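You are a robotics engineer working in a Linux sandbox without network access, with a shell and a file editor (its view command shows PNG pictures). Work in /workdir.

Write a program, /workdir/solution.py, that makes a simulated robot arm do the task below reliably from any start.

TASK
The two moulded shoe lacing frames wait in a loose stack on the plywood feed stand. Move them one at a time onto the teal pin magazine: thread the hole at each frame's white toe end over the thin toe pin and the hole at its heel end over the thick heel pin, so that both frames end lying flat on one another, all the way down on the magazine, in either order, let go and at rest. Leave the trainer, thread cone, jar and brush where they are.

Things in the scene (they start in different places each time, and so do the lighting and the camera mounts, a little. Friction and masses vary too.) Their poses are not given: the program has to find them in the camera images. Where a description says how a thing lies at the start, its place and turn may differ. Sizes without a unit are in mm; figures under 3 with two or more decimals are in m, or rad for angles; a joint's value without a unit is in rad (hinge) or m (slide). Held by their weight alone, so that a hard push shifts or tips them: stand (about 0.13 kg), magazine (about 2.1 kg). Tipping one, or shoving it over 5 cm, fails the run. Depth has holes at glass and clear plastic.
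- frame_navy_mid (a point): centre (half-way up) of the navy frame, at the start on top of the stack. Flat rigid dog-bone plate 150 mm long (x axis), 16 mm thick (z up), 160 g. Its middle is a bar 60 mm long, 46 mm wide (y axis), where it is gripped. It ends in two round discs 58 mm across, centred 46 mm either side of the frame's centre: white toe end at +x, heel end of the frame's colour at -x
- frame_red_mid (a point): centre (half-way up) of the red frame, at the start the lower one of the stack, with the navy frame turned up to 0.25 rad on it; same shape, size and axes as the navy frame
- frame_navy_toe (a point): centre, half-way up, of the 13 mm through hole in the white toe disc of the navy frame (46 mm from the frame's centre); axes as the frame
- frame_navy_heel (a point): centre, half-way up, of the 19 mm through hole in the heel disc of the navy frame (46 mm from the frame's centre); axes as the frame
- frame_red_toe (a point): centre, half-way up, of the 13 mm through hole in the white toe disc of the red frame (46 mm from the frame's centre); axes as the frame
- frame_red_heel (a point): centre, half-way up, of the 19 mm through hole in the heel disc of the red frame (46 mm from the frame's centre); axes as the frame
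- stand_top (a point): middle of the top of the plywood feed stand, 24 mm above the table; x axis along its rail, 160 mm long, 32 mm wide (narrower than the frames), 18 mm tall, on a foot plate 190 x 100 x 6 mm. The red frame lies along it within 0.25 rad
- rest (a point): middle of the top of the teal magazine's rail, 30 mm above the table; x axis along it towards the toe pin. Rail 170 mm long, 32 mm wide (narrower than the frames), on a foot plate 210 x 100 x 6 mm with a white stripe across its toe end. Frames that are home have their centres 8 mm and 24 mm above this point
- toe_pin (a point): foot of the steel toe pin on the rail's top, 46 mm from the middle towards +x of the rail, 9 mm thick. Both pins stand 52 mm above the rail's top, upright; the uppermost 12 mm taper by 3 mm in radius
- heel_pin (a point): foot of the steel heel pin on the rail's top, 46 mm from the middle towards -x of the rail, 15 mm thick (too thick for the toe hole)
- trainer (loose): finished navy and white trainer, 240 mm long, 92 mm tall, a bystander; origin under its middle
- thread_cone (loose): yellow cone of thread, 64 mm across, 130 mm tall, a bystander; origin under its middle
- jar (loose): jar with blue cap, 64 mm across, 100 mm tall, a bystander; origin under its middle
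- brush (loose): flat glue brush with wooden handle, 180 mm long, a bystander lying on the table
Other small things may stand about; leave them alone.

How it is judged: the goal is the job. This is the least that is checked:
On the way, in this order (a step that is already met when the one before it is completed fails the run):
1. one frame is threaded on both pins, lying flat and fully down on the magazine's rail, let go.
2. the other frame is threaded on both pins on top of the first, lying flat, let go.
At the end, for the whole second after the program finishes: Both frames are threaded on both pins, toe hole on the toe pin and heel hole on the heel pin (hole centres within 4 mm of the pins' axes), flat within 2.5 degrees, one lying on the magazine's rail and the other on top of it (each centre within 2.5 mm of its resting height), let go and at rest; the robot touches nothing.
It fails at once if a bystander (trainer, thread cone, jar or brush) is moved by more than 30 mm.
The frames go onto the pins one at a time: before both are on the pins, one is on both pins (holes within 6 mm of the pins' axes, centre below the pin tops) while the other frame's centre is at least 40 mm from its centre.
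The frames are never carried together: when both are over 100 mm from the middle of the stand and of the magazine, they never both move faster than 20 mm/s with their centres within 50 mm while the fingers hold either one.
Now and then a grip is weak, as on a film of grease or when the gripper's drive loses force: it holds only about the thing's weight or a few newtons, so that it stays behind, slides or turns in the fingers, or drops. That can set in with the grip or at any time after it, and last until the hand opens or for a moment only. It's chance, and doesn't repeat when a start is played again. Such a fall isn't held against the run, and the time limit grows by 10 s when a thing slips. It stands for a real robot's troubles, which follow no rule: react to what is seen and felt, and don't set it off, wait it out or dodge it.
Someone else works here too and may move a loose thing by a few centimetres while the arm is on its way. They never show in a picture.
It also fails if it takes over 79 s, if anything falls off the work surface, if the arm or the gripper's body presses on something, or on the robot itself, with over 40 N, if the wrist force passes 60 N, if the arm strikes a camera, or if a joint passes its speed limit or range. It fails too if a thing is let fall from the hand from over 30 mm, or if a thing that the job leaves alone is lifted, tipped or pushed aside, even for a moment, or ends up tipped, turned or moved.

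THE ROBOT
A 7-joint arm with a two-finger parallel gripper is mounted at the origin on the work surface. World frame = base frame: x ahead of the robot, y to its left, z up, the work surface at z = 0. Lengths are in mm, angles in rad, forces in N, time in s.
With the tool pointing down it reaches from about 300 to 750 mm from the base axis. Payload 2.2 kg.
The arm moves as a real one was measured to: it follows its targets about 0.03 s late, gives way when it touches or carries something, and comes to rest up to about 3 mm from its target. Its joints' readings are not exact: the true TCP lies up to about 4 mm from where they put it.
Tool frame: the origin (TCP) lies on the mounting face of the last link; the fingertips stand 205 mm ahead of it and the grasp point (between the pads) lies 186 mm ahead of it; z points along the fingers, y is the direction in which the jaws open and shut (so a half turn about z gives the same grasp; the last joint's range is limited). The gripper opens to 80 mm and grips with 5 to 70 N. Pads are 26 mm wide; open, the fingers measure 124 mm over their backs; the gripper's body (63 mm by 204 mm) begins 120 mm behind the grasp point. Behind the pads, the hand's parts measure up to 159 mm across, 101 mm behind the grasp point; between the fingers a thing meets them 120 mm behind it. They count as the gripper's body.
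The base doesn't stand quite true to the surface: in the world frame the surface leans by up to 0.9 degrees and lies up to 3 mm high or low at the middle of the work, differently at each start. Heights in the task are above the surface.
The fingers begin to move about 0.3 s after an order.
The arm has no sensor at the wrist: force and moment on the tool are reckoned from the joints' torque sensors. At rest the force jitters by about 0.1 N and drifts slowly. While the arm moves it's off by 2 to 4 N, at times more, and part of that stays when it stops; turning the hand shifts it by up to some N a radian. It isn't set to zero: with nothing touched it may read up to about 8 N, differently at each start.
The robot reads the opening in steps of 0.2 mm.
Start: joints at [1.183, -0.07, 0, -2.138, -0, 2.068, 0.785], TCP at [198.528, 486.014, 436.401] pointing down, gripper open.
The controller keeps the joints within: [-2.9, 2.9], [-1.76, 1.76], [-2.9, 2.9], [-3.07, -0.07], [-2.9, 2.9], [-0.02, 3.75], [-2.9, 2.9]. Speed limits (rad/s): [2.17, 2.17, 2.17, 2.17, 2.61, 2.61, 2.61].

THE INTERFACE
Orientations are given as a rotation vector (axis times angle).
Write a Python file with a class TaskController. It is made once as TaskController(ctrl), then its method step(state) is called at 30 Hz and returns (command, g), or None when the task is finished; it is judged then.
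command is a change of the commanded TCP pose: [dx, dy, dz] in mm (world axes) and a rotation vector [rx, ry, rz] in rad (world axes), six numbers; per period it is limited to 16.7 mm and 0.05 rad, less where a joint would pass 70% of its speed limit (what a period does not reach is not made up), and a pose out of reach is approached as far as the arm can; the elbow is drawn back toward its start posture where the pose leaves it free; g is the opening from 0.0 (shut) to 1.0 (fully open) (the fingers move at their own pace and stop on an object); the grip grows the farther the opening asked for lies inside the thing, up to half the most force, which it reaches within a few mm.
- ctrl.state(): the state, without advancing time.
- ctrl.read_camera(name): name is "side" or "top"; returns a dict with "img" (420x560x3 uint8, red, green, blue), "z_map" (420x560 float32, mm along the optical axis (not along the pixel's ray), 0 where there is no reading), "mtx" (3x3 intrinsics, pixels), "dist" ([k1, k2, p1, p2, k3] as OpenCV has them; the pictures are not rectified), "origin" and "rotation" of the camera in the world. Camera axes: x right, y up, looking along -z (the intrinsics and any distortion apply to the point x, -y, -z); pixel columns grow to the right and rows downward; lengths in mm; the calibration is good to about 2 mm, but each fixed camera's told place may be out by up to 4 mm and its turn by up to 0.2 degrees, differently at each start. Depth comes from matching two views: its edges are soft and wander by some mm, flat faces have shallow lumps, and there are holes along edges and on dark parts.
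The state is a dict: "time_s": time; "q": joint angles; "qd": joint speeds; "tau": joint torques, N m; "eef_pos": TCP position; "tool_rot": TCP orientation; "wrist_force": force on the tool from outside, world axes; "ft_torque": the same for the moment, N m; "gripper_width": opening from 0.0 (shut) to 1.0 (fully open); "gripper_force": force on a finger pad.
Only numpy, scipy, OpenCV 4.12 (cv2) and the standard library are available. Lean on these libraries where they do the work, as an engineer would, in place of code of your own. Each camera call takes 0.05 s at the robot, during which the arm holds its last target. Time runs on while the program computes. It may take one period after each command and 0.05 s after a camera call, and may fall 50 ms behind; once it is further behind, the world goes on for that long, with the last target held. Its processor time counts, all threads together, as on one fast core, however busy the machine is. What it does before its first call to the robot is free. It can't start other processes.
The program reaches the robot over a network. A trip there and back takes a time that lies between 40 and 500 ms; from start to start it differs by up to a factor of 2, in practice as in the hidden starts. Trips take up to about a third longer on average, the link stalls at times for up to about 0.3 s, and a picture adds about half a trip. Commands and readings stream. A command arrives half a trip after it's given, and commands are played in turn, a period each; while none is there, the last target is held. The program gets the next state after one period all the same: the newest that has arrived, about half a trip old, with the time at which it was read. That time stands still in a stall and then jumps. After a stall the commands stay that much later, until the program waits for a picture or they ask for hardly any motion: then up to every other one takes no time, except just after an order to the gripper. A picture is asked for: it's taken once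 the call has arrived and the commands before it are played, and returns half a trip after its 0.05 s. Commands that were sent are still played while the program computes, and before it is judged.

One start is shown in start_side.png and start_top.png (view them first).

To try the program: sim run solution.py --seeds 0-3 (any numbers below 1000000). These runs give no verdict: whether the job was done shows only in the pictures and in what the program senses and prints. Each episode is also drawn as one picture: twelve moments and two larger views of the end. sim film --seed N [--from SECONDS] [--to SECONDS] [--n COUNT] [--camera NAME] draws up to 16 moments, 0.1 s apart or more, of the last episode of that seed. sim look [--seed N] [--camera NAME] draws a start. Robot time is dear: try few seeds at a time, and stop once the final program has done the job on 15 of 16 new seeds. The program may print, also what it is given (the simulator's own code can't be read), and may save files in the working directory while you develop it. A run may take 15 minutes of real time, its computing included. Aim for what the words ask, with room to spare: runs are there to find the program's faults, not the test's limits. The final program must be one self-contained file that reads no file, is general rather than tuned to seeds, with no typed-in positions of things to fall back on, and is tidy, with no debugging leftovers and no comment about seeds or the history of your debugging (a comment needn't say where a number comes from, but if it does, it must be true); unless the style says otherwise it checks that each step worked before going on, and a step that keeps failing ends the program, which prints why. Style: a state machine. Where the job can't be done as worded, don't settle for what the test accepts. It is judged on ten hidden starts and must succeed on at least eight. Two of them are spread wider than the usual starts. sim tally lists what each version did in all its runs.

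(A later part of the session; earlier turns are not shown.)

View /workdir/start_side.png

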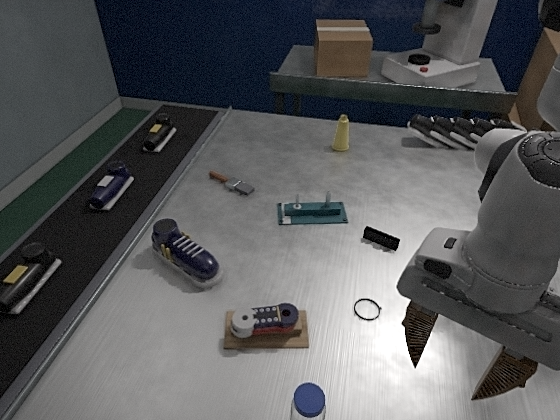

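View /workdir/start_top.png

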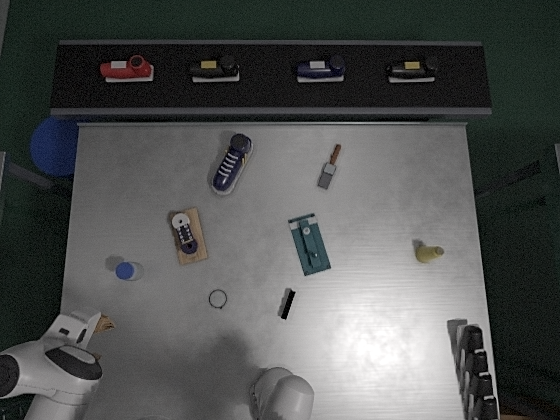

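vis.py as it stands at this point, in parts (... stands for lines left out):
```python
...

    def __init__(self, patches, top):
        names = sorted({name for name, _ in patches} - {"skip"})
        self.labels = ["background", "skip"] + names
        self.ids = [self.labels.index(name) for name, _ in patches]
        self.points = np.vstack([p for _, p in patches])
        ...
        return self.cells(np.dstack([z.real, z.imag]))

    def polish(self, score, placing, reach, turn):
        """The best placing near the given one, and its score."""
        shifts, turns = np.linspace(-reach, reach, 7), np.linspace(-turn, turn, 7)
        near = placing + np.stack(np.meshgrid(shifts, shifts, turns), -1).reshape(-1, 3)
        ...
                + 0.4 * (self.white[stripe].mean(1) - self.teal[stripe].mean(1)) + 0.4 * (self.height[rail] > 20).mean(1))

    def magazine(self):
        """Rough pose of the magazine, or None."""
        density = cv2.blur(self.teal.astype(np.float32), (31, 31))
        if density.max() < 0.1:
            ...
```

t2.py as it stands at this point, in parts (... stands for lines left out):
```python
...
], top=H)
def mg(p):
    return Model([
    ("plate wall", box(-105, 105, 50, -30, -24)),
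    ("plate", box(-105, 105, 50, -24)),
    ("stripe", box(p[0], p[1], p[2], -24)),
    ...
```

```bash
cd /workdir; cat > solution.py <<'E'
"""Thread two shoe lacing frames, one at a time, onto the pins of a magazine.

Things are found roughly in a plan view built from both depth cameras, then exactly by comparing a
painted model with the colour pictures.  The height of a frame is felt with the fingertips.  Above
the pins the side camera lines up the held frame with the magazine, and the frame goes down under
force guard.  After every release or loss the table is surveyed afresh, so a frame that was
dropped, moved or left askew is simply picked up again.

Poses are 4x4 transforms in the table's frame (z = 0 on the work surface); mm, rad, N and s.
"""
from collections import Counter
from enum import Enum, auto

import cv2
import numpy as np
from scipy.spatial.transform import Rotation

cv2.setNumThreads(1)

# The things
THICK = 16.0                    # of a frame
HALF = THICK / 2
PITCH = 46.0                    # holes and pins lie this far either side of the middle
RAIL_TOP = 30.0                 # the magazine's rail above the table
PIN_LENGTH = 52.0
RESTING_HEIGHTS = np.array([0.0, 24.0, 24.0 + THICK]) + HALF    # a frame's centre on table, stand or stack

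# The robot
RATE = 30.0
FINGER_LENGTH = 205.0
FULL_OPENING = 80.0
LAST_JOINT_MID = np.pi / 4      # last joint when the hand's x axis points away from the base

# The handling
TOUCH_OPENING, WIDE_OPENING, GRIP_OPENING = 24.0, 70.0, 30.0
HELD_WIDTHS = (39.0, 48.5)      # opening with a frame's bar between the pads
FIRM_GRIP = 20.0
BITE = 12.5                     # fingertips below a frame's top, clear of whatever it lies on
HOVER = 14.0                    # fingertips above a frame's top before the last look
PIN_CLEARANCE = 10.0            # a frame's underside above the pins while lining up
TRAVEL_HEIGHT = 165.0           # fingertips of the empty hand, above all the bystanders
LOOKOUT_REACH = 325.0           # the hand this near the base hides nothing from the cameras
SEARCH = ((0, 0), (0, 0), (0, 4), (0, -4), (4, 0), (-4, 0))     # aim, after so many misses of the pins
MAX_FAILURES = 4


# ------------------------------------------------------------------------------------ geometry
def pose(xyz=(0, 0, 0), rotvec=(0, 0, 0)):
    T = np.eye(4)
    T[:3, :3] = Rotation.from_rotvec(np.array(rotvec, float)).as_matrix()
    T[:3, 3] = xyz
    return T


def up(distance):
    return pose((0, 0, distance))


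def level(T, height):
    """The pose laid flat at the given height."""
    return pose((T[0, 3], T[1, 3], height), (0, 0, yaw_of(T)))


def apply(T, points):
    return points @ T[:3, :3].T + T[:3, 3]


def inv(T):
    return np.linalg.inv(T)


def difference(target, start):
    """Shift and turn from start to target, six numbers in the outer axes."""
    turn = Rotation.from_matrix(target[:3, :3] @ start[:3, :3].T).as_rotvec()
    return np.r_[target[:3, 3] - start[:3, 3], turn]


def displaced(T, change):
    moved = pose(rotvec=change[3:]) @ T
    moved[:3, 3] = T[:3, 3] + change[:3]
    return moved


def yaw_of(T):
    return np.arctan2(T[1, 0], T[0, 0])


def tilt_of(T):
    return np.arccos(np.clip(T[2, 2], -1, 1))


def wrap(angle):
    return (angle + np.pi) % (2 * np.pi) - np.pi


def hole_gap(a, b):
    """The larger sideways distance between like holes (or pins) of two poses."""
    holes = np.array([[PITCH, 0, 0], [-PITCH, 0, 0]])
    return np.linalg.norm((apply(a, holes) - apply(b, holes))[:, :2], axis=1).max()


def plane_pose(points, bands):
    """Pose whose z = 0 is the plane through the points; outliers are dropped band by band."""
    A = np.c_[np.ones(len(points)), points[:, :2]]
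    coef = np.array([np.median(points[:, 2]), 0, 0])
    for band in bands:
        near = np.abs(points[:, 2] - A @ coef) < band
        coef = np.linalg.lstsq(A[near], points[near, 2], rcond=None)[0]
    return pose((0, 0, coef[0]), (np.arctan(coef[2]), -np.arctan(coef[1]), 0))


def ring(x, y, radius, count):
    angles = np.linspace(0, 2 * np.pi, count, endpoint=False)
    return np.c_[x + radius * np.cos(angles), y + radius * np.sin(angles)]


def grid(*axes):
    return np.stack(np.meshgrid(*axes), -1).reshape(-1, len(axes)).astype(float)


# ------------------------------------------------------------------------------ painted models
def disc(x, y, radius, heights, x_min=-np.inf):
    outline = ring(x, y, radius, 32 if radius > 10 else 12)
    return np.array([(max(px, x_min), py, z) for px, py in outline for z in heights])


class Model:
    """Convex patches painted in order.  Patches of one name share a colour, which is learnt
    from each picture; pixels under the patches named "skip" are left out of the comparison."""

    def __init__(self, patches, top, misfit_limit):
        self.labels = ["background", "skip"] + sorted({name for name, _ in patches} - {"skip"})
        self.ids = [self.labels.index(name) for name, _ in patches]
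        self.points = np.vstack([points for _, points in patches])
        self.cuts = np.cumsum([len(points) for _, points in patches])[:-1]
        self.top = top
        self.misfit_limit = misfit_limit


FRAME_PATCHES = [
    ("heel wall", disc(-PITCH, 0, 29, (-HALF, HALF))),
    ("toe wall", disc(PITCH, 0, 29, (-HALF, HALF), x_min=28)),
    ("bar wall", grid((-28, 28), (-23, 23), (-HALF, HALF))),
    ("heel", disc(-PITCH, 0, 29, [HALF])),
    ("bar", grid((-29, 28), (-23, 23), [HALF])),
    ("toe", disc(PITCH, 0, 29, [HALF], x_min=28)),
    ("tongue", grid((-27, 27), (-7, 7), [HALF])),
    ("strap", grid((-31.5, -27.5), (-19.5, 19.5), [HALF + 0.5])),
    *[("eyelet", disc(x, y, 4.7, [HALF + 0.5])) for x in (-21, -7, 7, 21) for y in (-13.7, 13.7)],
    ("toe hole", disc(PITCH, 0, 6.5, [HALF])),
    ("heel hole", disc(-PITCH, 0, 9.5, [HALF])),
]
FINGER_PATCHES = [("skip", grid((-17, 17), (23 * side, 29 * side), (-HALF, 2 * HALF))) for side in (-1, 1)]
MAGAZINE_PATCHES = [
    ("plate wall", grid((-105, 105), (-50, 50), (-30, -24))),
    ("plate", grid((-105, 105), (-50, 50), [-24])),
    ("stripe", grid((68.5, 92), (-50, 50), [-24])),
    *[("screw", disc(x, y, 5, (-24, -20.5))) for x in (-95.5, 95.5) for y in (-40, 40)],
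    ("rail wall", grid((-85, 85), (-16, 16), (-24, 0))),
    ("rail", grid((-85, 85), (-16, 16), [0])),
    ("washer", disc(PITCH, 0, 11.5, [0])),
    ("skip", disc(PITCH, 0, 4.5, (0, PIN_LENGTH))),
    ("skip", disc(-PITCH, 0, 7.5, (0, PIN_LENGTH))),
]
LOAD_PATCH = ("skip", np.r_[disc(PITCH, 0, 31, (0, THICK)), disc(-PITCH, 0, 31, (0, THICK))])

FRAME = Model(FRAME_PATCHES, top=HALF, misfit_limit=0.45)
HELD_FRAME = Model(FRAME_PATCHES + FINGER_PATCHES, top=HALF, misfit_limit=0.5)
EMPTY_MAGAZINE = Model(MAGAZINE_PATCHES, top=0, misfit_limit=0.65)
LOADED_MAGAZINE = Model(MAGAZINE_PATCHES + [LOAD_PATCH], top=0, misfit_limit=0.65)


# ------------------------------------------------------------------------------------- cameras
class Camera:
    """A fixed camera, placed relative to the work surface as its own depth picture shows it."""

    def __init__(self, shot):
        self.mtx, self.dist = shot["mtx"], shot["dist"]
        rows, cols = shot["z_map"].shape
        pixels = grid(np.arange(cols), np.arange(rows)).astype(np.float32)
        flat = cv2.undistortPoints(pixels[:, None], self.mtx, self.dist).reshape(rows, cols, 2)
        self.rays = np.dstack([flat, np.ones((rows, cols), np.float32)])
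        self.pose = pose(shot["origin"], shot["rotation"]) @ np.diag([1.0, -1, -1, 1])
        p = View(self, shot).cloud[::2, ::2].reshape(-1, 3)
        within_reach = (p[:, 0] > 260) & (p[:, 0] < 780) & (np.abs(p[:, 1]) < 450) & (np.abs(p[:, 2]) < 25)
        self.table = plane_pose(p[within_reach], (15, 8, 6, 6))
        self.pose = inv(self.table) @ self.pose

    def project(self, points):
        p = apply(inv(self.pose), points)
        flat = p[:, :2] / p[:, 2:]
        r2 = (flat ** 2).sum(1, keepdims=True)
        k1, k2, _, _, k3 = self.dist
        return flat * (1 + r2 * (k1 + r2 * (k2 + r2 * k3))) * np.diag(self.mtx)[:2] + self.mtx[:2, 2]


class View:
    """One picture, with a point for each pixel (NaN where there is no depth)."""

    def __init__(self, camera, shot):
        self.camera = camera
        self.img = shot["img"].astype(np.float32)
        depth = np.where(shot["z_map"] > 0, shot["z_map"], np.float32(np.nan))
        self.cloud = cv2.transform(camera.rays * depth[..., None], camera.pose[:3])


class Window:
    """The part of a view around a model, for comparing with the painted model."""
    FINE = 4            # painted pixels to a picture's pixel, each way
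    DISTRUST = 4.0      # neighbouring pixels err together, so each counts for less

    def __init__(self, view, model, T):
        self.camera, self.model = view.camera, model
        uv = self.camera.project(apply(T, model.points)).astype(int)
        limit = np.array(view.img.shape[1::-1])
        self.low = np.clip(uv.min(0) - 8, 0, limit - 2)
        high = np.clip(uv.max(0) + 9, self.low + 2, limit)
        part = np.s_[self.low[1]:high[1], self.low[0]:high[0]]
        self.img, self.cloud = view.img[part], view.cloud[part]
        self.size = self.img.shape[1::-1]
        self.misfit = None      # share of the picture's contrast left unexplained; None if hidden

    def paint(self, T, palette):
        uv = self.camera.project(apply(T, self.model.points))
        uv = np.round(((uv - self.low + 0.5) * self.FINE - 0.5) * 16).astype(np.int32)
        canvas = np.zeros((self.size[1] * self.FINE, self.size[0] * self.FINE, len(palette[0])), np.uint8)
        for label, patch in zip(self.model.ids, np.split(uv, self.model.cuts)):
            cv2.fillConvexPoly(canvas, cv2.convexHull(patch), palette[label], shift=4)
        return canvas

    def shrink(self, canvas, blur):
        small = cv2.resize(canvas, self.size, interpolation=cv2.INTER_AREA).astype(np.float32)
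        return cv2.GaussianBlur(small, (0, 0), np.hypot(blur, 0.5))

    def compare(self, T, moves, blur):
        """Weighted colour residuals and their derivatives by the moves; None if mostly hidden."""
        count = len(self.model.labels)
        labels = self.paint(T, [(i,) for i in range(count)])
        cover = np.dstack([self.shrink(cv2.compare(labels, i, cv2.CMP_EQ), blur) for i in range(count)]) / 255
        img = cv2.GaussianBlur(self.img, (0, 0), blur) if blur else self.img
        in_front = cv2.transform(self.cloud, inv(T)[:3])[..., 2] > self.model.top + 10
        hidden = cv2.dilate(in_front.astype(np.uint8), np.ones((3, 3))) > 0
        inside = cover[..., 0] < 0.97
        use = inside & ~hidden & (cover[..., 1] < 0.2)
        if use.sum() < max(0.25 * inside.sum(), 40):
            self.misfit = None
            return None

        # The background is carried in from around the outline.
        clear = (~inside & ~hidden).astype(np.float32)
        behind = (cv2.GaussianBlur(img * clear[..., None], (0, 0), 1 + blur)[use]
                  / (cv2.GaussianBlur(clear, (0, 0), 1 + blur)[use][:, None] + 1e-6))
        img, cover = img[use], cover[use]
        A, target = cover[:, 1:], img - cover[:, :1] * behind
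        weight = np.ones(len(A))
        for _ in range(3):
            weighted = A.T * weight
            colours = np.linalg.solve(weighted @ A + 0.05 * np.eye(count - 1), weighted @ target + 0.05 * img.mean(0))
            residual = target - A @ colours
            error = np.linalg.norm(residual, axis=1)
            scale = max(np.median(error), 4.0)
            weight = 1 / (1 + (error / (2.5 * scale)) ** 2)
        self.misfit = error.mean() / np.linalg.norm(img - img.mean(0), axis=1).mean()

        palette = [(0, 0, 0, 0)] + [(*np.clip(c, 0, 255).tolist(), 255) for c in colours]
        root = (np.sqrt(weight) / (self.DISTRUST * scale))[:, None]
        columns = []
        for move in moves:
            ahead, back = (self.shrink(self.paint(T @ m, palette), blur)[use] for m in (move, inv(move)))
            change = (ahead - back) / 2
            columns.append(((change[:, :3] - change[:, 3:] / 255 * behind) * root).ravel())
        return np.stack(columns, 1), (residual * root).ravel()


def fit(model, views, guess, spread):
    """The model's pose that best explains the views, or None if it does not explain them.

    spread is how far the guess may be out in x, y, z, roll, pitch and yaw, in the model's axes;
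    0 holds that part fixed."""
    steps = np.array([1.0, 1.0, 1.0, 0.04, 0.02, 0.02])
    free = np.flatnonzero(spread)
    units = np.diag(steps)[free]
    moves = [pose(unit[:3], unit[3:]) for unit in units]
    prior = np.diag((steps[free] / np.array(spread)[free]) ** 2)
    windows = [Window(view, model, guess) for view in views]
    T, total = guess, np.zeros(len(free))
    for blur in (2, 2, 2, 1.2, 1.2, 0.6, 0.6, 0, 0, 0):
        hessian, slope = prior.copy(), -prior @ total
        for J, residual in filter(None, [window.compare(T, moves, blur) for window in windows]):
            hessian += J.T @ J
            slope += J.T @ residual
        step = np.clip(1.3 * np.linalg.solve(hessian, slope), -4, 4)
        total += step
        change = step @ units
        T = T @ pose(change[:3], change[3:])
    misfits = [window.misfit for window in windows if window.misfit is not None]
    return T if misfits and np.mean(misfits) < model.misfit_limit else None


ON_TABLE = (20, 20, 0, 0, 0, 0.3)       # spreads for fit()
ANYHOW = (20, 20, 6, 0.2, 0.2, 0.3)


class Plan:
    """The table seen from straight above: height and colour of each cell's highest point.
    Templates are tried on it at placings (x, y, yaw)."""
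    CELL = 4.0
    LOW, HIGH = np.array([160.0, -600]), np.array([880.0, 600])
    FACE = np.r_[ring(-PITCH, 0, 20, 8), ring(PITCH + 3, 0, 17, 8), grid((-16, 0, 16), (-14, 14))]
    RIM = np.r_[ring(-PITCH, 0, 37, 10)[2:9], -ring(-PITCH, 0, 37, 10)[2:9], grid((-12, 12), (-32, 32))]

    def __init__(self, views, ceiling=140.0):
        shape = ((self.HIGH - self.LOW) / self.CELL).astype(int)
        self.height = np.full(shape, np.nan, np.float32)
        colour = np.full((*shape, 3), np.nan, np.float32)
        for view in views:      # later views overrule earlier ones
            p, c = view.cloud.reshape(-1, 3), view.img.reshape(-1, 3)
            keep = ((p > (*self.LOW, -20)) & (p < (*self.HIGH, ceiling))).all(1)
            p, c = p[keep], c[keep]
            c = c / np.median(c[p[:, 2] < 5][::10], axis=0)     # relative to the grey table
            order = np.argsort(p[:, 2])
            cells = self.cells(p[order, :2])
            self.height[cells], colour[cells] = p[order, 2], c[order]
        r, g, b = np.moveaxis(colour, 2, 0)
        red = (r > 1.5 * g) & (r > 1.5 * b)
        navy = (g < 0.6) & (b > g) & (r > 0.85 * g)
        self.heel = (red | navy) & (self.height > 9)
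        self.teal = (g > 1.2 * r) & (b > 1.25 * r) & (b < 1.25 * g) & (self.height < RAIL_TOP + 10)
        self.white = (g > 0.7) & (np.abs(r - b) < 0.15 * g)

    def cells(self, xy):
        index = ((xy - self.LOW) / self.CELL).astype(np.int32)
        return tuple(np.clip(index[..., k], 0, self.height.shape[k] - 1) for k in (0, 1))

    def places(self, mask):
        return (np.argwhere(mask) + 0.5) * self.CELL + self.LOW

    def under(self, placings, points):
        """The cells under a template's points, one row for each placing."""
        x, y, yaw = placings.T[..., None]
        z = x + 1j * y + np.exp(1j * yaw) * (points[:, 0] + 1j * points[:, 1])
        return self.cells(np.dstack([z.real, z.imag]))

    @staticmethod
    def polish(score, placing, reach, turn):
        """The best placing near the given one, and its score."""
        shifts = np.linspace(-reach, reach, 7)
        near = placing + grid(shifts, shifts, np.linspace(-turn, turn, 7))
        scores = score(near)
        return near[scores >= scores.max() - 0.01].mean(0), scores.max()

    def magazine_score(self, placings):
        plate = self.under(placings, grid((-101, -90, -60, -30, 0, 30, 60, 101), (-45, -30, 30, 45)))
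        around = self.under(placings, np.r_[grid(np.linspace(-100, 100, 7), (-56, 56)),
                                            grid((-111, 111), (-40, -15, 15, 40))])
        stripe = self.under(placings, grid((75, 85), (-42, -28, 28, 42)))
        rail = self.under(placings, grid((-80, -65, 0, 65, 80), (-9, 9)))
        return (self.teal[plate].mean(1) - self.teal[around].mean(1) + 0.4 * (self.height[rail] > 20).mean(1)
                + 0.4 * (self.white[stripe].mean(1) - self.teal[stripe].mean(1)))

    def magazine(self):
        """Rough pose of the magazine, or None."""
        density = cv2.blur(self.teal.astype(np.float32), (41, 41))
        if density.max() < 0.05:
            return None
        x, y = self.places(density > 0.7 * density.max()).mean(0)
        shifts = np.arange(-40, 41, 10)
        placings = grid(x + shifts, y + shifts, np.arange(0, 2 * np.pi, 0.13))
        best = placings[np.argmax(self.magazine_score(placings))]
        for reach, turn in ((12, 0.12), (4, 0.04)):
            best, _ = self.polish(self.magazine_score, best, reach, turn)
        return pose((*best[:2], RAIL_TOP), (0, 0, best[2]))

    def frame_score(self, placings):
        """A coloured disc and a white disc on one raised plane, with a drop all round."""
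        face = self.under(placings, self.FACE)
        height, rim = self.height[face], self.height[self.under(placings, self.RIM)]
        filled = np.where(np.isnan(height), np.median(np.nan_to_num(height), axis=1, keepdims=True), height)
        A = np.c_[np.ones(len(self.FACE)), self.FACE]
        plane = filled @ np.linalg.pinv(A).T
        flat = (np.abs(height - plane @ A.T) < 6) & (height > 8)
        drop = ~(rim > plane @ np.c_[np.ones(len(self.RIM)), self.RIM].T - 8)
        toe = self.white[face] & flat
        return (self.heel[face][:, :8].mean(1) + toe[:, 8:16].mean(1) + flat.mean(1) + drop.mean(1)) / 4

    def frames(self):
        """Rough poses of the few things that look most like a frame."""
        heels = cv2.blur(self.heel.astype(np.float32), (11, 11)) > 0.4
        heels[::2] = heels[:, ::2] = False
        yaws = np.arange(0, 2 * np.pi, 0.17)
        centres = self.places(heels)[:, None] + PITCH * np.c_[np.cos(yaws), np.sin(yaws)]
        placings = np.c_[centres.reshape(-1, 2), np.tile(yaws, len(centres))]
        toe = self.under(placings, self.FACE[8:16])
        placings = placings[(self.white[toe] & (self.height[toe] > 8)).mean(1) > 0.3]
        found = []
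        while len(placings) and len(found) < 4:
            best = placings[np.argmax(self.frame_score(placings))]
            alike = (np.linalg.norm(placings[:, :2] - best[:2], axis=1) < 40) & (np.abs(wrap(placings[:, 2] - best[2])) < 0.6)
            placings = placings[~alike]
            best, score = self.polish(self.frame_score, best, 6, 0.12)
            if score < 0.6:
                break
            points = grid(np.r_[-68:-58:4, -30:34:4, 58:70:4], np.r_[-16:17:4])
            height = self.height[self.under(best[None], points)][0]
            top = plane_pose(np.c_[points, height][~np.isnan(height)], (40, 12, 6))
            found.append(pose((*best[:2], 0), (0, 0, best[2])) @ top @ up(-HALF))
        return found

    def highest_between(self, a, b, radius):
        """Height of the tallest thing within radius of the line from a to b."""
        lane = np.zeros(self.height.shape, np.uint8)
        ends = [tuple(int(i) for i in self.cells(T[:2, 3])[::-1]) for T in (a, b)]
        cv2.line(lane, *ends, 1, int(2 * radius / self.CELL))
        return float(cv2.medianBlur(np.nan_to_num(self.height), 3)[lane > 0].max())


# ----------------------------------------------------------------------------------------- arm
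class Arm:
    """Moves the hand: origin between the fingertips, z up the fingers, y across the jaws.
    Motions are generators that yield once a control period."""
    TO_HAND = pose((0, 0, FINGER_LENGTH), (np.pi, 0, 0))

    def __init__(self, state):
        self.state = state
        self.table = np.eye(4)          # the table's frame in the robot's world
        self.sent = pose(state["eef_pos"], state["tool_rot"])
        self.goal = self.hand
        self.trim = np.zeros(6)         # added to the goal to take out the arm's standing error
        self.opening = FULL_OPENING

    @property
    def hand(self):
        return inv(self.table) @ pose(self.state["eef_pos"], self.state["tool_rot"]) @ self.TO_HAND

    @property
    def force(self):
        return np.array(self.state["wrist_force"])

    @property
    def width(self):
        return self.state["gripper_width"] * FULL_OPENING

    def set_table(self, table):
        """Change where the table is believed to be, without moving the arm."""
        self.goal = inv(table) @ self.table @ self.goal
        self.table = table

    def command(self):
        target = self.table @ displaced(self.goal, self.trim) @ inv(self.TO_HAND)
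        change = difference(target, self.sent)
        change /= max(1, np.linalg.norm(change[:3]) / 16, np.linalg.norm(change[3:]) / 0.045)
        self.sent = displaced(self.sent, change)
        return change, self.opening / FULL_OPENING

    def wait(self, seconds):
        for _ in range(round(seconds * RATE)):
            yield

    def until(self, condition, timeout):
        for _ in range(round(timeout * RATE)):
            if condition():
                return True
            yield
        return False

    @staticmethod
    def twist(T):
        """The last joint's angle for a hand pose, near enough."""
        return wrap(LAST_JOINT_MID + np.arctan2(T[1, 3], T[0, 3]) - yaw_of(T))

    def move(self, *route, speed=380.0):
        """Go through the route's poses, rounding its corners and turning the way the last joint can."""
        def coordinates(T):
            yaw = LAST_JOINT_MID + np.arctan2(T[1, 3], T[0, 3]) - self.twist(T)
            return np.r_[T[:3, 3], difference(T, level(T, 0))[3:], yaw]

        points = np.array([coordinates(T) for T in (self.goal, *route)])
        legs = np.diff(points, axis=0)
        lengths = np.linalg.norm(legs[:, :3], axis=1)
        turns = np.linalg.norm(legs[:, 3:], axis=1)
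        times = np.max([np.pi / 2 * lengths / speed, np.pi / 2 * turns / 1.2, np.sqrt(lengths / 250)], axis=0) + 0.1
        starts = np.r_[0, np.cumsum(times[:-1] - 0.25 * np.minimum(times[:-1], times[1:]))]
        for t in np.arange(1, (starts[-1] + times[-1]) * RATE + 1) / RATE:
            p = points[0] + (1 - np.cos(np.pi * np.clip((t - starts) / times, 0, 1))) / 2 @ legs
            self.goal = displaced(pose(p[:3], (0, 0, p[6])), np.r_[0, 0, 0, p[3:6]])
            yield

    def come_to_rest(self):
        yield from self.wait(0.2)
        yield from self.until(lambda: np.abs(self.state["qd"]).max() < 0.012, 1.0)

    def correct(self, axes=slice(None)):
        self.trim[axes] += 0.07 * difference(self.goal, self.hand)[axes]
        self.trim = np.clip(self.trim, *np.outer((-1, 1), [8, 8, 8, 0.03, 0.03, 0.03]))

    def settle(self, tolerance):
        """Trim the free hand onto its goal; tells whether it got near."""
        yield from self.come_to_rest()
        for _ in range(round(1.2 * RATE)):
            if np.linalg.norm(difference(self.goal, self.hand)[:3]) < tolerance:
                break
            self.correct()
            yield
        return np.linalg.norm(difference(self.goal, self.hand)[:3]) < 4

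    def creep(self, distance, speed, limit, axis=(0, 0, -1), free=np.inf):
        """Go along the axis until the force against it reaches the limit; tells whether it did.
        For the first `free` mm the hand keeps to its line, after that it gives way to sideways force."""
        axis = np.array(axis, float)
        start, rest = self.hand[:3, 3], self.force
        end = self.goal[:3, 3] + axis * distance
        for _ in range(round((distance / speed + 1.5) * RATE)):
            gone = (self.hand[:3, 3] - start) @ axis
            push = self.force - rest
            if -push @ axis > limit:
                return True
            left = (end - self.goal[:3, 3]) @ axis
            lead = difference(self.goal, self.hand)[:3] @ axis
            if left < 0.01 and lead < 0.8:
                break
            if lead < 3 + 0.2 * speed:      # never run far ahead of what has been felt
                self.goal = pose(axis * min(left, speed / RATE)) @ self.goal
            sideways = push - axis * (push @ axis)
            size = np.linalg.norm(sideways)
            if gone < free:
                if axis[2] == -1:
                    self.correct(slice(0, 2))
            elif size > 3:
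                self.goal = pose(0.04 * sideways * min(size - 3, 6) / size) @ self.goal
            yield
        return False

    def ease_off(self):
        """Stop pressing: aim at the height where the hand is."""
        self.goal = up(self.hand[2, 3] - self.goal[2, 3]) @ self.goal
        yield from self.come_to_rest()

    def open_to(self, width):
        self.opening = width
        return (yield from self.until(lambda: abs(self.width - width) < 3, 2.0))


# ------------------------------------------------------------------------------- state machine
class State(Enum):
    CALIBRATE = auto()      # find the table and bring the two cameras into agreement
    SURVEY = auto()         # find magazine and frames, choose the next frame
    APPROACH = auto()       # hover over it and check that it is still there
    TOUCH = auto()          # feel its height
    GRASP = auto()
    LIFT = auto()
    CARRY = auto()
    ALIGN = auto()          # line up its holes with the pins
    THREAD = auto()         # lower it down the pins
    PUT_BACK = auto()       # lay down a frame that is badly held
    RELEASE = auto()
    WITHDRAW = auto()       # take the arm out of the cameras' way
    DONE = auto()
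    FAILED = auto()


class TaskController:
    """Each state is a generator method of the same name that returns the next state."""

    def __init__(self, ctrl):
        self.ctrl = ctrl
        self.arm = None
        self.cameras = {}
        self.plan = None
        self.magazine = None        # pose of the middle of the rail's top
        self.seated = 0             # frames that are home
        self.frame = None           # where the chosen frame lies
        self.parking = None         # the last flat place that a frame was taken from
        self.grip = None            # the frame's pose in the hand, while one is held
        self.misses = 0             # of the pins, with the present grip
        self.failures = Counter()
        self.reason = None          # why the program gives up
        self.enter(State.CALIBRATE)

    def enter(self, state):
        self.state = state
        self.action = None if state in (State.DONE, State.FAILED) else getattr(self, state.name.lower())()

    def step(self, state):
        self.arm = self.arm or Arm(state)
        self.arm.state = state
        if self.grip is not None and self.arm.width < HELD_WIDTHS[0]:
            self.grip = None
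            self.enter(self.retry("the frame slipped out of the fingers", State.RELEASE))
        while self.action is not None:
            try:
                next(self.action)
                return self.arm.command()
            except StopIteration as finished:
                self.enter(finished.value)
        print("Both frames are home." if self.state is State.DONE else f"Giving up: {self.reason}.")
        return None

    def retry(self, why, then):
        """Note a failure and go on to `then`; if the step keeps failing, wind up instead."""
        print(f"{self.arm.state['time_s']:.1f} s, {self.state.name}: {why}")
        self.failures[self.state] += 1
        if self.failures[self.state] < MAX_FAILURES or self.reason:
            return then
        self.reason = f"{self.state.name} failed {MAX_FAILURES} times, last because {why}"
        return State.PUT_BACK if self.grip is not None else State.RELEASE

    # -- looking
    def look(self, *names):
        views = [View(self.cameras[name], self.ctrl.read_camera(name)) for name in names]
        self.arm.state = self.ctrl.state()
        return views

    def find_magazine(self, views, plan):
        rough = plan.magazine()
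        model = LOADED_MAGAZINE if self.seated else EMPTY_MAGAZINE
        return None if rough is None else fit(model, views, rough, ON_TABLE)

    def seat(self):
        """Where the next frame is to lie."""
        return self.magazine @ up(HALF + THICK * self.seated)

    def layer_of(self, frame):
        """1 for a frame that is home on the rail, 2 on top of another, else 0."""
        height = (frame[2, 3] - RAIL_TOP + HALF) / THICK
        home = hole_gap(frame, self.magazine) < 6 and tilt_of(frame) < 0.09 and abs(height - round(height)) < 0.22
        return round(height) if home and round(height) in (1, 2) else 0

    def see_held_frame(self, views):
        """Pose of the frame in the hand, or None.  One camera can't tell higher from farther: the
        height is taken as felt, unless the frame is so far off that it must have slid in the jaws."""
        expected = self.arm.hand @ self.grip
        seen = fit(HELD_FRAME, views, expected, (8, 5, 0.3, 0, 0.05, 0.005))
        if seen is not None:
            shift = difference(inv(expected) @ seen, np.eye(4))
            if abs(shift[1]) < 7 and abs(shift[4]) < 0.05:
                return seen
        for pitch in (0, 0.25, -0.25):
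            seen = fit(HELD_FRAME, views, expected @ pose(rotvec=(0, pitch, 0)), (10, 0, 10, 0, 0.3, 0))
            if seen is not None:
                return seen
        return None

    # -- states
    def calibrate(self):
        yield
        shots = {name: self.ctrl.read_camera(name) for name in ("side", "top")}
        self.cameras = {name: Camera(shot) for name, shot in shots.items()}
        views = [View(self.cameras[name], shot) for name, shot in shots.items()]
        plan = Plan(views)
        seen = [self.find_magazine([view], plan) for view in views]
        if any(T is None for T in seen):
            return self.retry("the magazine is not seen by both cameras", State.CALIBRATE)
        middle = np.mean([T[:3, 3] for T in seen], axis=0)
        for camera, T in zip(self.cameras.values(), seen):
            camera.pose = pose(middle - T[:3, 3]) @ camera.pose
        side, top = (camera.table for camera in self.cameras.values())
        self.arm.set_table(displaced(side, difference(top, side) / 2))
        return State.SURVEY

    def survey(self):
        yield
        views = self.look("side", "top")
        self.plan = Plan(views)
        magazine = self.find_magazine(views, self.plan)
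        if magazine is None:
            return self.retry("the magazine is not found", State.WITHDRAW)
        self.magazine = magazine
        frames = [T for T in (fit(FRAME, views, rough, ANYHOW) for rough in self.plan.frames()) if T is not None]
        layers = [self.layer_of(T) for T in frames]
        if max(layers, default=0) > self.seated:
            self.failures.clear()
        self.seated = max(layers, default=0)
        if self.seated == 2:
            return State.DONE
        loose = [T for T, layer in zip(frames, layers) if not layer]
        if not loose:
            return self.retry("no loose frame is found", State.WITHDRAW)
        self.frame = max(loose, key=lambda T: T[2, 3])
        resting = RESTING_HEIGHTS[np.argmin(np.abs(RESTING_HEIGHTS - self.frame[2, 3]))]
        if tilt_of(self.frame) < 0.06 and abs(resting - self.frame[2, 3]) < 4 and hole_gap(self.frame, magazine) > 80:
            self.frame = self.parking = level(self.frame, resting)
        return State.APPROACH

    def jaws_on(self, frame):
        """The frame's pose, or its half turn: whichever suits the last joint here and at the magazine."""
        return min((pose(rotvec=(0, 0, turn)) for turn in (0, np.pi)),
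                   key=lambda flip: max(abs(Arm.twist(T @ flip)) for T in (frame, self.magazine)))

    def approach(self):
        arm = self.arm
        arm.opening = TOUCH_OPENING
        hover = self.frame @ up(HALF + HOVER) @ self.jaws_on(self.frame)
        yield from arm.move(up(TRAVEL_HEIGHT - hover[2, 3]) @ hover, hover)
        if not (yield from arm.settle(1.5)):
            return self.retry("the arm does not reach the frame", State.WITHDRAW)
        seen = fit(FRAME, self.look("side"), self.frame, ON_TABLE)
        if seen is None or hole_gap(seen, self.frame) > 10:
            return self.retry("the frame has moved", State.WITHDRAW)
        self.frame = seen
        return State.TOUCH

    def touch(self):
        arm = self.arm
        yield from arm.move(self.frame @ up(HALF + HOVER) @ self.jaws_on(self.frame))
        if not (yield from arm.creep(HOVER + 8, 16, 4.5, -self.frame[:3, 2])):
            return self.retry("the frame is not felt", State.WITHDRAW)
        yield from arm.wait(0.15)
        error = (inv(self.frame) @ arm.hand)[2, 3] - HALF + 0.2
        if abs(error) > 8:
            return self.retry("something else is in the way", State.WITHDRAW)
        if np.isclose(self.frame[2, 3], RESTING_HEIGHTS).any():
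            arm.set_table(arm.table @ up(error))
        else:
            self.frame = self.frame @ up(error)
        return State.GRASP

    def grasp(self):
        arm = self.arm
        above = self.frame @ up(HALF + 4) @ self.jaws_on(self.frame)
        arm.opening = WIDE_OPENING
        yield from arm.move(above)
        if not (yield from arm.open_to(WIDE_OPENING)):
            return self.retry("the fingers do not open", State.WITHDRAW)
        yield from arm.settle(1.0)
        if (yield from arm.creep(4 + BITE, 30, 7, -self.frame[:3, 2])):
            yield from arm.ease_off()
            if (inv(self.frame) @ arm.hand)[2, 3] > 2:
                return self.retry("the fingers land on something", State.WITHDRAW)
        arm.opening = GRIP_OPENING
        yield from arm.until(lambda: arm.width < HELD_WIDTHS[1] and arm.state["gripper_force"] > FIRM_GRIP, 1.5)
        yield from arm.wait(0.1)
        if not HELD_WIDTHS[0] < arm.width < HELD_WIDTHS[1]:
            return self.retry(f"the fingers close to {arm.width:.0f} mm", State.RELEASE)
        if arm.state["gripper_force"] < FIRM_GRIP:
            return self.retry("the grip is weak", State.GRASP)

        # The jaws have centred the frame: where it is now seen shows the arm's error across them.
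        views = self.look("side")
        flip = self.jaws_on(self.frame)
        expected = arm.hand @ flip @ up((inv(arm.hand) @ self.frame)[2, 3])
        seen = fit(HELD_FRAME, views, expected, (8, 8, 0, 0, 0, 0.005))
        if seen is None:
            return self.retry("the frame is not seen between the fingers", State.RELEASE)
        along, across, height = (inv(arm.hand) @ seen)[:3, 3]
        if abs(along) > 10:
            return self.retry("the frame is gripped off its middle", State.RELEASE)
        arm.set_table(arm.table @ pose(-across * arm.hand[:3, 1]))
        self.grip = pose((along, 0, height)) @ flip
        self.frame, self.misses = seen, 0
        return State.LIFT

    def carry_height(self, start, end):
        """Height for a held frame's centre to clear the pins and all else on the way."""
        return max(self.plan.highest_between(start, end, 90) + 15, RAIL_TOP + PIN_LENGTH + PIN_CLEARANCE + 4) + HALF

    def lift(self):
        arm = self.arm
        if (yield from arm.creep(12, 40, 16, (0, 0, 1))):
            yield from arm.ease_off()
            return self.retry("the frame is stuck", State.RELEASE)
        yield from arm.move(level(self.frame, self.carry_height(self.frame, self.magazine)) @ inv(self.grip), speed=250)
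        return State.CARRY

    def above_pins(self):
        """Where the held frame is lined up."""
        return self.magazine @ pose((*SEARCH[self.misses], PIN_LENGTH + PIN_CLEARANCE + HALF))

    def carry(self):
        arm, target = self.arm, self.above_pins()
        yield from arm.move(level(target, (arm.goal @ self.grip)[2, 3]) @ inv(self.grip), target @ inv(self.grip), speed=320)
        return State.ALIGN

    def align(self):
        arm = self.arm
        for _ in range(4):
            if not (yield from arm.settle(0.8)):
                return self.retry("the arm does not reach the magazine", State.PUT_BACK)
            views = self.look("side")
            magazine = fit(LOADED_MAGAZINE if self.seated else EMPTY_MAGAZINE, views, self.magazine, ON_TABLE)
            if magazine is None or hole_gap(magazine, self.magazine) > 2.5:
                magazine = self.find_magazine(views, Plan(views, ceiling=RAIL_TOP + PIN_LENGTH))
                if magazine is None:
                    return self.retry("the magazine is not found", State.ALIGN)
                self.magazine = magazine
            seen = self.see_held_frame(views)
            if seen is None:
                return self.retry("the frame is not seen in the hand", State.PUT_BACK)
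            self.grip = inv(arm.hand) @ seen
            if tilt_of(self.grip) > 0.25:
                return self.retry("the frame has turned in the fingers", State.PUT_BACK)
            target = self.above_pins()
            yield from arm.move(target @ inv(self.grip), speed=120)
            if hole_gap(seen, target) < 4 and tilt_of(seen) < 0.03:
                yield from arm.settle(0.8)
                return State.THREAD
        return self.retry("the frame does not stay lined up", State.PUT_BACK)

    def thread(self):
        arm = self.arm
        seat = self.seat()
        drop = (arm.goal @ self.grip)[2, 3] - seat[2, 3]
        yield from arm.creep(drop + 3.5, 24, 8, free=PIN_CLEARANCE - 2)
        yield from arm.ease_off()
        short = (arm.hand @ self.grip)[2, 3] - seat[2, 3]
        if short < 4:
            seen = self.see_held_frame(self.look("side"))
            if seen is not None and seen[2, 3] < seat[2, 3] + 12:
                return State.RELEASE
        self.misses += 1
        yield from arm.move(up(drop - short) @ arm.goal, speed=60)
        if self.misses == len(SEARCH):
            return self.retry("the frame does not go down the pins", State.PUT_BACK)
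        print(f"{arm.state['time_s']:.1f} s, THREAD: stopped {short:.0f} mm short, lining up again")
        return State.ALIGN

    def put_back(self):
        arm = self.arm
        place = self.parking if self.parking is not None else self.frame
        here = arm.goal @ self.grip
        height = max(self.carry_height(here, place), here[2, 3])
        route = (level(here, height), level(place, height), place @ up(20))
        yield from arm.move(*(T @ inv(self.grip) for T in route), speed=300)
        yield from arm.come_to_rest()
        yield from arm.creep(24, 25, 7)
        yield from arm.ease_off()
        return State.RELEASE

    def release(self):
        self.grip = None
        if not (yield from self.arm.open_to(WIDE_OPENING)):
            return self.retry("the fingers do not open", State.WITHDRAW if self.reason else State.RELEASE)
        return State.WITHDRAW

    def withdraw(self):
        arm = self.arm
        bearing = 0.3 * np.arctan2(arm.goal[1, 3], arm.goal[0, 3])
        lookout = pose(rotvec=(0, 0, bearing)) @ pose((LOOKOUT_REACH, 0, TRAVEL_HEIGHT))
        yield from arm.move(up(TRAVEL_HEIGHT - arm.goal[2, 3]) @ arm.goal, lookout)
        return State.FAILED if self.reason else State.SURVEY
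E
cat > dbg_tail.py <<'E'

# ---- development harness
import pickle as _pk, os as _os
np.set_printoptions(precision=2,suppress=True,linewidth=200)
def _sh(T): return None if T is None else np.r_[T[:3,3],np.degrees(Rotation.from_matrix(T[:3,:3]).as_euler('xyz'))]
_W=[]; _fit=fit; _Wi=Window.__init__; _FITS=[]
def _wi(s,*a): _Wi(s,*a); _W.append(s)
Window.__init__=_wi
def fit(model,views,guess,spread):
    _W.clear(); T=_fit(model,views,guess,spread)
    name=[k for k,v in globals().items() if v is model][0]
    if VERB and (T is not None or spread!=ANYHOW or min(w.misfit or 1 for w in _W)<.55): print('     fit',name,_sh(T),'d',None if T is None else _sh(inv(guess)@T),[w.misfit and round(float(w.misfit),2) for w in _W])
    _FITS.append((name,[v.idx for v in views if hasattr(v,'idx')],guess,spread,T,[w.misfit for w in _W]))
    return T
_TC=TaskController
class TaskController(_TC):
    def __init__(s,c):
        s.log=[]; s.shots=[]; s.arm=None; super().__init__(c)
        s.key=None
    def enter(s,st):
        if s.arm and VERB: print('%.1f'%s.arm.state['time_s'],st.name,_sh(s.arm.hand),'F',s.arm.force,'w %.1f gf %.1f'%(s.arm.width,s.arm.state['gripper_force']))
        super().enter(st)
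    def look(s,*names):
        V=[]
        for n in names:
            sh=s.ctrl.read_camera(n); v=View(s.cameras[n],sh); v.idx=len(s.shots); V.append(v)
            s.shots.append((s.state.name,n,sh,s.cameras[n].pose.copy(),s.arm.state['time_s']))
        s.arm.state=s.ctrl.state()
        return V
    def step(s,st):
        r=super().step(st)
        s.log.append((st['time_s'],s.state.name,s.arm.hand,s.arm.goal.copy(),s.arm.force,s.arm.width,st['gripper_force'],s.arm.opening,st['q'],st['ft_torque']))
        if r is None or (st['time_s']>76 and not s.key):
            s.key='%d'%(abs(s.shots[0][2]['origin'][0])*1000%100000); print('KEY',s.key)
            _pk.dump((s.log,s.shots,_FITS),open('/workdir/data/run_%s.pkl'%s.key,'wb'))
        return r
VERB=1
E
cat solution.py dbg_tail.py > dbg.py; sim run dbg.py --seeds 0-1
```

```text
seed 0: ran (48.28 s, 2.15 s of it while the program computed)
  peaks (forces smoothed over 0.04 s; joint_speed as a share of its limit): {'wrist_N': 10.83, 'joint_speed': 0.67}
  printed:
         fit EMPTY_MAGAZINE [ 519.37 -129.77   30.      0.      0.     12.67] d [-2.86  0.91  0.    0.    0.    0.32] [0.41]
         fit EMPTY_MAGAZINE [ 525.07 -130.94   30.      0.      0.     12.92] d [ 2.47 -1.45  0.    0.    0.    0.57] [0.42]
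    0.0 SURVEY [197.7  487.21 222.86  -0.34   0.56  67.77] F [ 1.46  1.12 -1.76] w 80.1 gf 0.0
         fit EMPTY_MAGAZINE [ 522.23 -130.39   30.      0.      0.     12.86] d [1.09 0.96 0.   0.   0.   0.35] [0.41, 0.43]
         fit FRAME [502.15 190.38  48.12  -1.44   0.08  -8.01] d [ 3.49 -7.14 -0.36  2.91  1.96 -0.87] [0.28, 0.26]
    1.0 APPROACH [197.72 487.22 222.86  -0.34   0.56  67.76] F [ 1.54  1.06 -1.81] w 80.1 gf 0.0
         fit FRAME [502.24 189.58  48.     0.     0.    -8.2 ] d [ 0.2  -0.78  0.    0.    0.   -0.2 ] [0.34]
    5.4 TOUCH [502.43 190.77  69.42   0.08   0.01  -8.03] F [ 8.17 -6.77 -2.98] w 24.0 gf 0.0
    6.9 GRASP [502.17 190.04  55.8    0.09   0.05  -8.22] F [ 6.83 -6.1   2.66] w 24.0 gf 2.5
         fit HELD_FRAME [502.51 189.11  48.     0.05   0.05  -8.32] d [ 0.46 -0.8   0.   -0.    0.   -0.1 ] [0.3]
    10.8 LIFT [502.06 189.18  43.77   0.05   0.05  -8.22] F [ 8.2  -7.92 -0.86] w 43.4 gf 35.0
    11.8 CARRY [502.71 190.05  95.76   0.23  -0.16  -8.32] F [ 9.55 -6.25 -3.41] w 43.4 gf 35.0
    13.7 ALIGN [ 520.86 -130.87   97.65   -0.11    0.06   12.85] F [ 6.84 -3.58 -3.55] w 43.4 gf 35.0
         fit EMPTY_MAGAZINE [ 522.4  -130.71   30.      0.      0.     12.75] d [ 0.1  -0.35  0.    0.    0.   -0.11] [0.44]
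         fit HELD_FRAME [ 520.21 -131.55   99.53    0.02   -0.36   12.92] d [-2.37 -0.83 -0.    0.   -0.32  0.07] [0.29]
    16.9 THREAD [ 523.76 -128.85   96.03   -0.01    0.19   12.79] F [ 6.28 -2.69 -4.07] w 43.4 gf 35.0
         fit HELD_FRAME [ 522.93 -130.74   38.56   -0.02   -1.24   12.86] d [-0.06 -0.1  -0.01  0.   -1.15  0.01] [0.32]
    20.3 RELEASE [ 524.62 -129.4    34.34   -0.02    0.22   12.78] F [ 7.63 -2.79 -2.39] w 43.4 gf 35.0
    21.0 WITHDRAW [ 524.85 -129.5    34.75   -0.04    0.18   12.78] F [ 7.43 -2.86 -1.17] w 68.2 gf 0.0
    22.7 SURVEY [350.71 -36.62 167.7   -0.34  -0.16  -1.97] F [ 6.11 -4.42 -2.32] w 70.1 gf 0.0
         fit EMPTY_MAGAZINE [ 522.31 -130.92   30.      0.      0.     12.94] d [ 0.66 -0.22  0.    0.    0.    1.1 ] [0.43, 0.42]
         fit FRAME [506.53 187.32  33.23   1.37   0.37 -18.1 ] d [-0.04  0.52  1.05  2.6   0.3  -0.15] [0.26, 0.24]
         fit FRAME [ 522.69 -129.74   38.71    2.73   -1.28   14.57] d [ 0.5   4.56  0.98 -0.59 -1.91  2.06] [0.28, 0.27]
    23.2 APPROACH [324.42 -24.96 166.43  -0.19  -0.17  -4.13] F [ 7.98 -6.2  -1.4 ] w 70.1 gf 0.0
         fit FRAME [506.82 185.81  32.     0.     0.   -19.1 ] d [ 0.74 -1.34  0.    0.    0.   -1.  ] [0.33]
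    27.2 TOUCH [507.43 186.43  54.48  -0.15  -0.14 -18.19] F [ 7.5  -8.73 -2.03] w 24.0 gf 0.0
    29.1 GRASP [507.37 184.67  39.8   -0.2   -0.13 -19.19] F [ 6.6  -9.    5.45] w 24.0 gf 3.5
         fit HELD_FRAME [507.33 185.74  32.    -0.02   0.12 -19.2 ] d [ 0.87  0.    0.    0.    0.   -0.12] [0.32]
    34.3 LIFT [506.49 186.03  26.37  -0.02   0.12 -19.08] F [ 8.04 -8.08 -1.41] w 43.4 gf 34.9
    35.6 CARRY [506.32 186.28  94.18   0.09  -0.02 -19.13] F [ 7.5  -9.53 -3.15] w 43.4 gf 34.9
    37.4 ALIGN [ 519.74 -131.73   95.69    0.03    0.2    13.01] F [ 7.88 -4.55 -2.97] w 43.4 gf 34.9
         fit LOADED_MAGAZINE [ 522.36 -130.71   30.      0.      0.     12.87] d [ 0.1   0.2   0.    0.    0.   -0.07] [0.41]
         fit HELD_FRAME [ 520.07 -132.38   99.85    0.03    0.18   12.97] d [-2.47 -0.98  0.01  0.    0.16  0.03] [0.3]
    41.0 THREAD [ 523.28 -129.38   94.86    0.02   -0.19   12.92] F [ 7.16 -2.4  -4.13] w 43.4 gf 34.9
         fit HELD_FRAME [ 523.16 -130.47   54.35   -0.03    1.04   12.96] d [ 0.38  0.6  -0.02 -0.    1.11  0.02] [0.3]
    43.5 RELEASE [ 524.29 -129.83   48.73   -0.03   -0.23   12.92] F [ 7.48 -3.4  -2.98] w 43.4 gf 34.9
    44.2 WITHDRAW [ 524.82 -129.98   49.58   -0.07   -0.32   12.92] F [ 7.54 -4.03 -1.93] w 67.4 gf 0.0
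    45.8 SURVEY [338.9  -32.3  167.55  -0.2   -0.19  -3.16] F [ 8.8  -5.45 -1.59] w 70.1 gf 0.0
         fit LOADED_MAGAZINE [ 522.32 -131.05   30.      0.      0.     12.94] d [ 2.37 -1.12  0.    0.    0.    0.08] [0.38, 0.38]
         fit FRAME [ 522.83 -130.05   54.51    2.68   -0.14   14.37] d [ 5.43 -0.34 -0.06  4.53  0.07  1.76] [0.29, 0.28]
    46.3 DONE [324.5  -24.23 166.24  -0.21  -0.11  -4.16] F [ 8.09 -6.27 -2.7 ] w 70.1 gf 0.0
    Both frames are home.
    KEY 70076
seed 1: ran (58.18 s, 2.83 s of it while the program computed)
  peaks (forces smoothed over 0.04 s; joint_speed as a share of its limit): {'wrist_N': 7.29, 'joint_speed': 0.56}
  printed:
         fit EMPTY_MAGAZINE [506.22 139.66  30.     0.     0.    -5.42] d [ 2.07 -6.63  0.    0.    0.   -0.78] [0.39]
         fit EMPTY_MAGAZINE [503.1  145.87  30.     0.     0.    -5.01] d [-1.56 -0.7   0.    0.    0.   -0.37] [0.42]
    0.0 SURVEY [195.01 485.27 224.75  -0.79  -0.16  67.77] F [-0.3  -2.27 -0.49] w 80.1 gf 0.0
         fit EMPTY_MAGAZINE [504.6  142.73  30.     0.     0.    -5.24] d [-0.6   0.36  0.    0.    0.    2.43] [0.39, 0.42]
         fit FRAME [ 475.04 -305.06   48.93    0.66   -0.44   11.44] d [ 2.9  -2.18  1.15  0.9  -0.65 -3.46] [0.29, 0.27]
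    0.8 APPROACH [195.   485.28 224.76  -0.79  -0.16  67.77] F [-0.33 -2.17 -0.4 ] w 80.1 gf 0.0
         fit FRAME [ 474.61 -306.85   48.      0.      0.     11.57] d [-0.78 -1.67  0.    0.    0.    0.13] [0.3]
    6.8 TOUCH [ 475.44 -304.41   69.56    0.09   -0.05   11.43] F [-6.76 -1.79  0.01] w 24.0 gf 0.0
    8.3 GRASP [ 474.81 -305.83   55.8     0.12   -0.1    11.57] F [-6.42 -1.78  7.57] w 24.0 gf 3.1
         fit HELD_FRAME [ 474.32 -305.98   48.      0.05   -0.04   11.6 ] d [-0.26  0.5   0.    0.    0.    0.04] [0.33]
    12.3 LIFT [ 474.57 -305.93   43.61    0.05   -0.04   11.56] F [-4.8  -3.46  0.46] w 43.4 gf 34.9
    13.2 CARRY [ 475.16 -305.46   97.02   -0.05   -0.22   11.6 ] F [-5.14 -1.83 -1.28] w 43.4 gf 34.9
    15.7 ALIGN [504.08 143.15  98.83   0.13   0.01  -5.31] F [-8.15 -2.02 -2.71] w 43.4 gf 34.9
         fit EMPTY_MAGAZINE [504.74 142.49  30.     0.     0.    -5.46] d [ 0.17 -0.22  0.    0.    0.   -0.23] [0.53]
         fit HELD_FRAME [508.13 141.18  99.71  -0.04  -0.47  -5.35] d [ 3.68 -1.17 -0.05  0.   -0.49 -0.09] [0.4]
    19.5 THREAD [502.03 144.33  95.58  -0.     0.42  -5.16] F [-7.38 -2.97 -2.11] w 43.4 gf 34.9
         fit HELD_FRAME [504.08 149.45  37.2    0.01   5.28  -5.14] d [-1.46  6.64  0.02  0.    5.31  0.09] [0.46]
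         fit HELD_FRAME None d None [0.56]
         fit HELD_FRAME None d None [0.57]
         fit HELD_FRAME [505.98 142.61  31.96   0.    -8.78  -5.24] d [-0.27  0.   -5.33  0.    5.58  0.  ] [0.37]
    22.6 RELEASE [501.59 144.18  32.88   0.     0.45  -5.15] F [-7.01 -2.07 -1.06] w 43.4 gf 34.9
    23.5 WITHDRAW [502.12 144.56  33.79   0.05   0.36  -5.15] F [-6.77 -1.75  0.17] w 68.2 gf 0.0
    25.2 SURVEY [327.08  30.55 167.01   0.24  -0.12   4.56] F [-6.98 -1.9   1.11] w 70.1 gf 0.0
         fit EMPTY_MAGAZINE [505.01 142.26  30.     0.     0.    -5.31] d [ 0.18 -2.51  0.    0.    0.    0.22] [0.5, 0.63]
         fit FRAME [ 471.62 -306.29   31.54   -6.83    2.05   21.13] d [ 0.59 -5.04 -0.96 -6.29  1.33  0.52] [0.49, 0.32]
         fit FRAME [505.03 142.26  33.68 -13.48   1.43  -6.15] d [  3.35  -5.54  -4.66 -13.12   1.01  -3.85] [0.45, 0.29]
    25.6 APPROACH [323.61  27.87 166.41   0.2   -0.03   4.76] F [-5.53 -1.06 -0.23] w 70.1 gf 0.0
         fit FRAME None d None [0.7]
    29.2 s, APPROACH: the frame has moved
    29.2 WITHDRAW [506.67 147.59  56.18 -13.46   1.39  -6.11] F [-4.85 -0.27 -0.46] w 24.0 gf 0.0
    30.9 SURVEY [326.78  29.67 166.86  -0.07  -0.09   4.61] F [-6.18 -3.54 -0.15] w 24.0 gf 0.0
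         fit EMPTY_MAGAZINE [504.98 142.27  30.     0.     0.    -5.27] d [ 0.34 -1.22  0.    0.    0.   -1.65] [0.5, 0.62]
         fit FRAME [ 471.11 -304.59   33.4     1.07   -0.48   21.91] d [ 1.04 -2.44  1.08  0.72 -0.85  2.44] [0.4, 0.33]
         fit FRAME [504.51 144.66  38.61   0.25  -0.03  -6.5 ] d [-1.62  0.47  0.34 -0.5   0.63 -3.06] [0.26, 0.28]
    31.2 APPROACH [323.71  27.74 166.34   0.05  -0.03   4.92] F [-5.6  -2.09 -0.77] w 24.0 gf 0.0
         fit FRAME [ 470.94 -307.74   32.      0.      0.     21.28] d [-1.34 -2.86  0.    0.    0.   -0.63] [0.36]
    35.4 TOUCH [ 471.57 -303.64   54.92    0.19   -0.11   22.  ] F [-4.42 -3.43  0.48] w 24.0 gf 0.0
    36.9 GRASP [ 471.16 -307.84   39.8     0.21   -0.13   21.38] F [-5.62 -2.66  6.04] w 24.0 gf 3.0
         fit HELD_FRAME [ 470.92 -307.14   32.     -0.07    0.03   21.26] d [-0.22  1.14  0.    0.    0.   -0.01] [0.34]
    42.1 LIFT [ 471.13 -307.07   26.57   -0.07    0.03   21.26] F [-4.61 -1.83  0.72] w 43.4 gf 35.0
    43.2 CARRY [ 471.84 -307.25   95.2    -0.15   -0.09   21.24] F [-4.09 -1.4  -1.73] w 43.4 gf 35.0
    45.7 ALIGN [504.4  142.08  96.11  -0.02   0.14  -5.35] F [-6.99 -2.94 -2.07] w 43.4 gf 35.0
         fit LOADED_MAGAZINE [505.02 142.49  30.     0.     0.    -5.35] d [ 0.02  0.22  0.    0.    0.   -0.08] [0.47]
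         fit HELD_FRAME [509.06 139.59  99.88  -0.03  -0.4   -5.33] d [ 3.81 -2.34 -0.01  0.   -0.41 -0.04] [0.42]
         fit LOADED_MAGAZINE [505.   142.41  30.     0.     0.    -5.34] d [ 0.01  0.14  0.    0.    0.   -0.07] [0.47]
         fit HELD_FRAME [505.55 142.1   99.81   0.01   0.44  -5.33] d [-0.13 -0.26 -0.01  0.    0.52 -0.05] [0.44]
    51.1 THREAD [501.51 144.9   94.75  -0.05  -0.05  -5.16] F [-6.76 -2.03  0.21] w 43.4 gf 35.0
         fit HELD_FRAME [505.71 142.95  52.99  -0.01   0.23  -5.24] d [ 0.39  0.67 -0.07  0.    0.23  0.04] [0.37]
    53.6 RELEASE [502.07 145.22  47.65  -0.02  -0.11  -5.19] F [-7.26 -0.92 -0.7 ] w 43.4 gf 35.0
    54.3 WITHDRAW [502.82 145.48  48.66   0.03  -0.22  -5.19] F [-7.64 -0.65  0.03] w 67.4 gf 0.0
    55.9 SURVEY [327.61  30.95 167.04   0.24  -0.13   4.57] F [-7.09 -2.17 -0.1 ] w 70.1 gf 0.0
         fit LOADED_MAGAZINE [505.1  142.22  30.     0.     0.    -5.26] d [ 0.64 -1.39  0.    0.    0.   -2.79] [0.47, 0.59]
         fit FRAME [505.18 144.86  54.64   1.52   0.37  -5.62] d [ 4.16 -3.19  0.06  1.39  0.74  1.44] [0.28, 0.26]
    56.3 DONE [323.82  28.06 166.46   0.19  -0.05   4.8 ] F [-5.58 -1.11  0.15] w 70.1 gf 0.0
    Both frames are home.
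    KEY 79306
seed 0 drawn, picture: /workdir/pics/film_9_0.png
seed 1 drawn, picture: /workdir/pics/film_9_1.png
2 run
```

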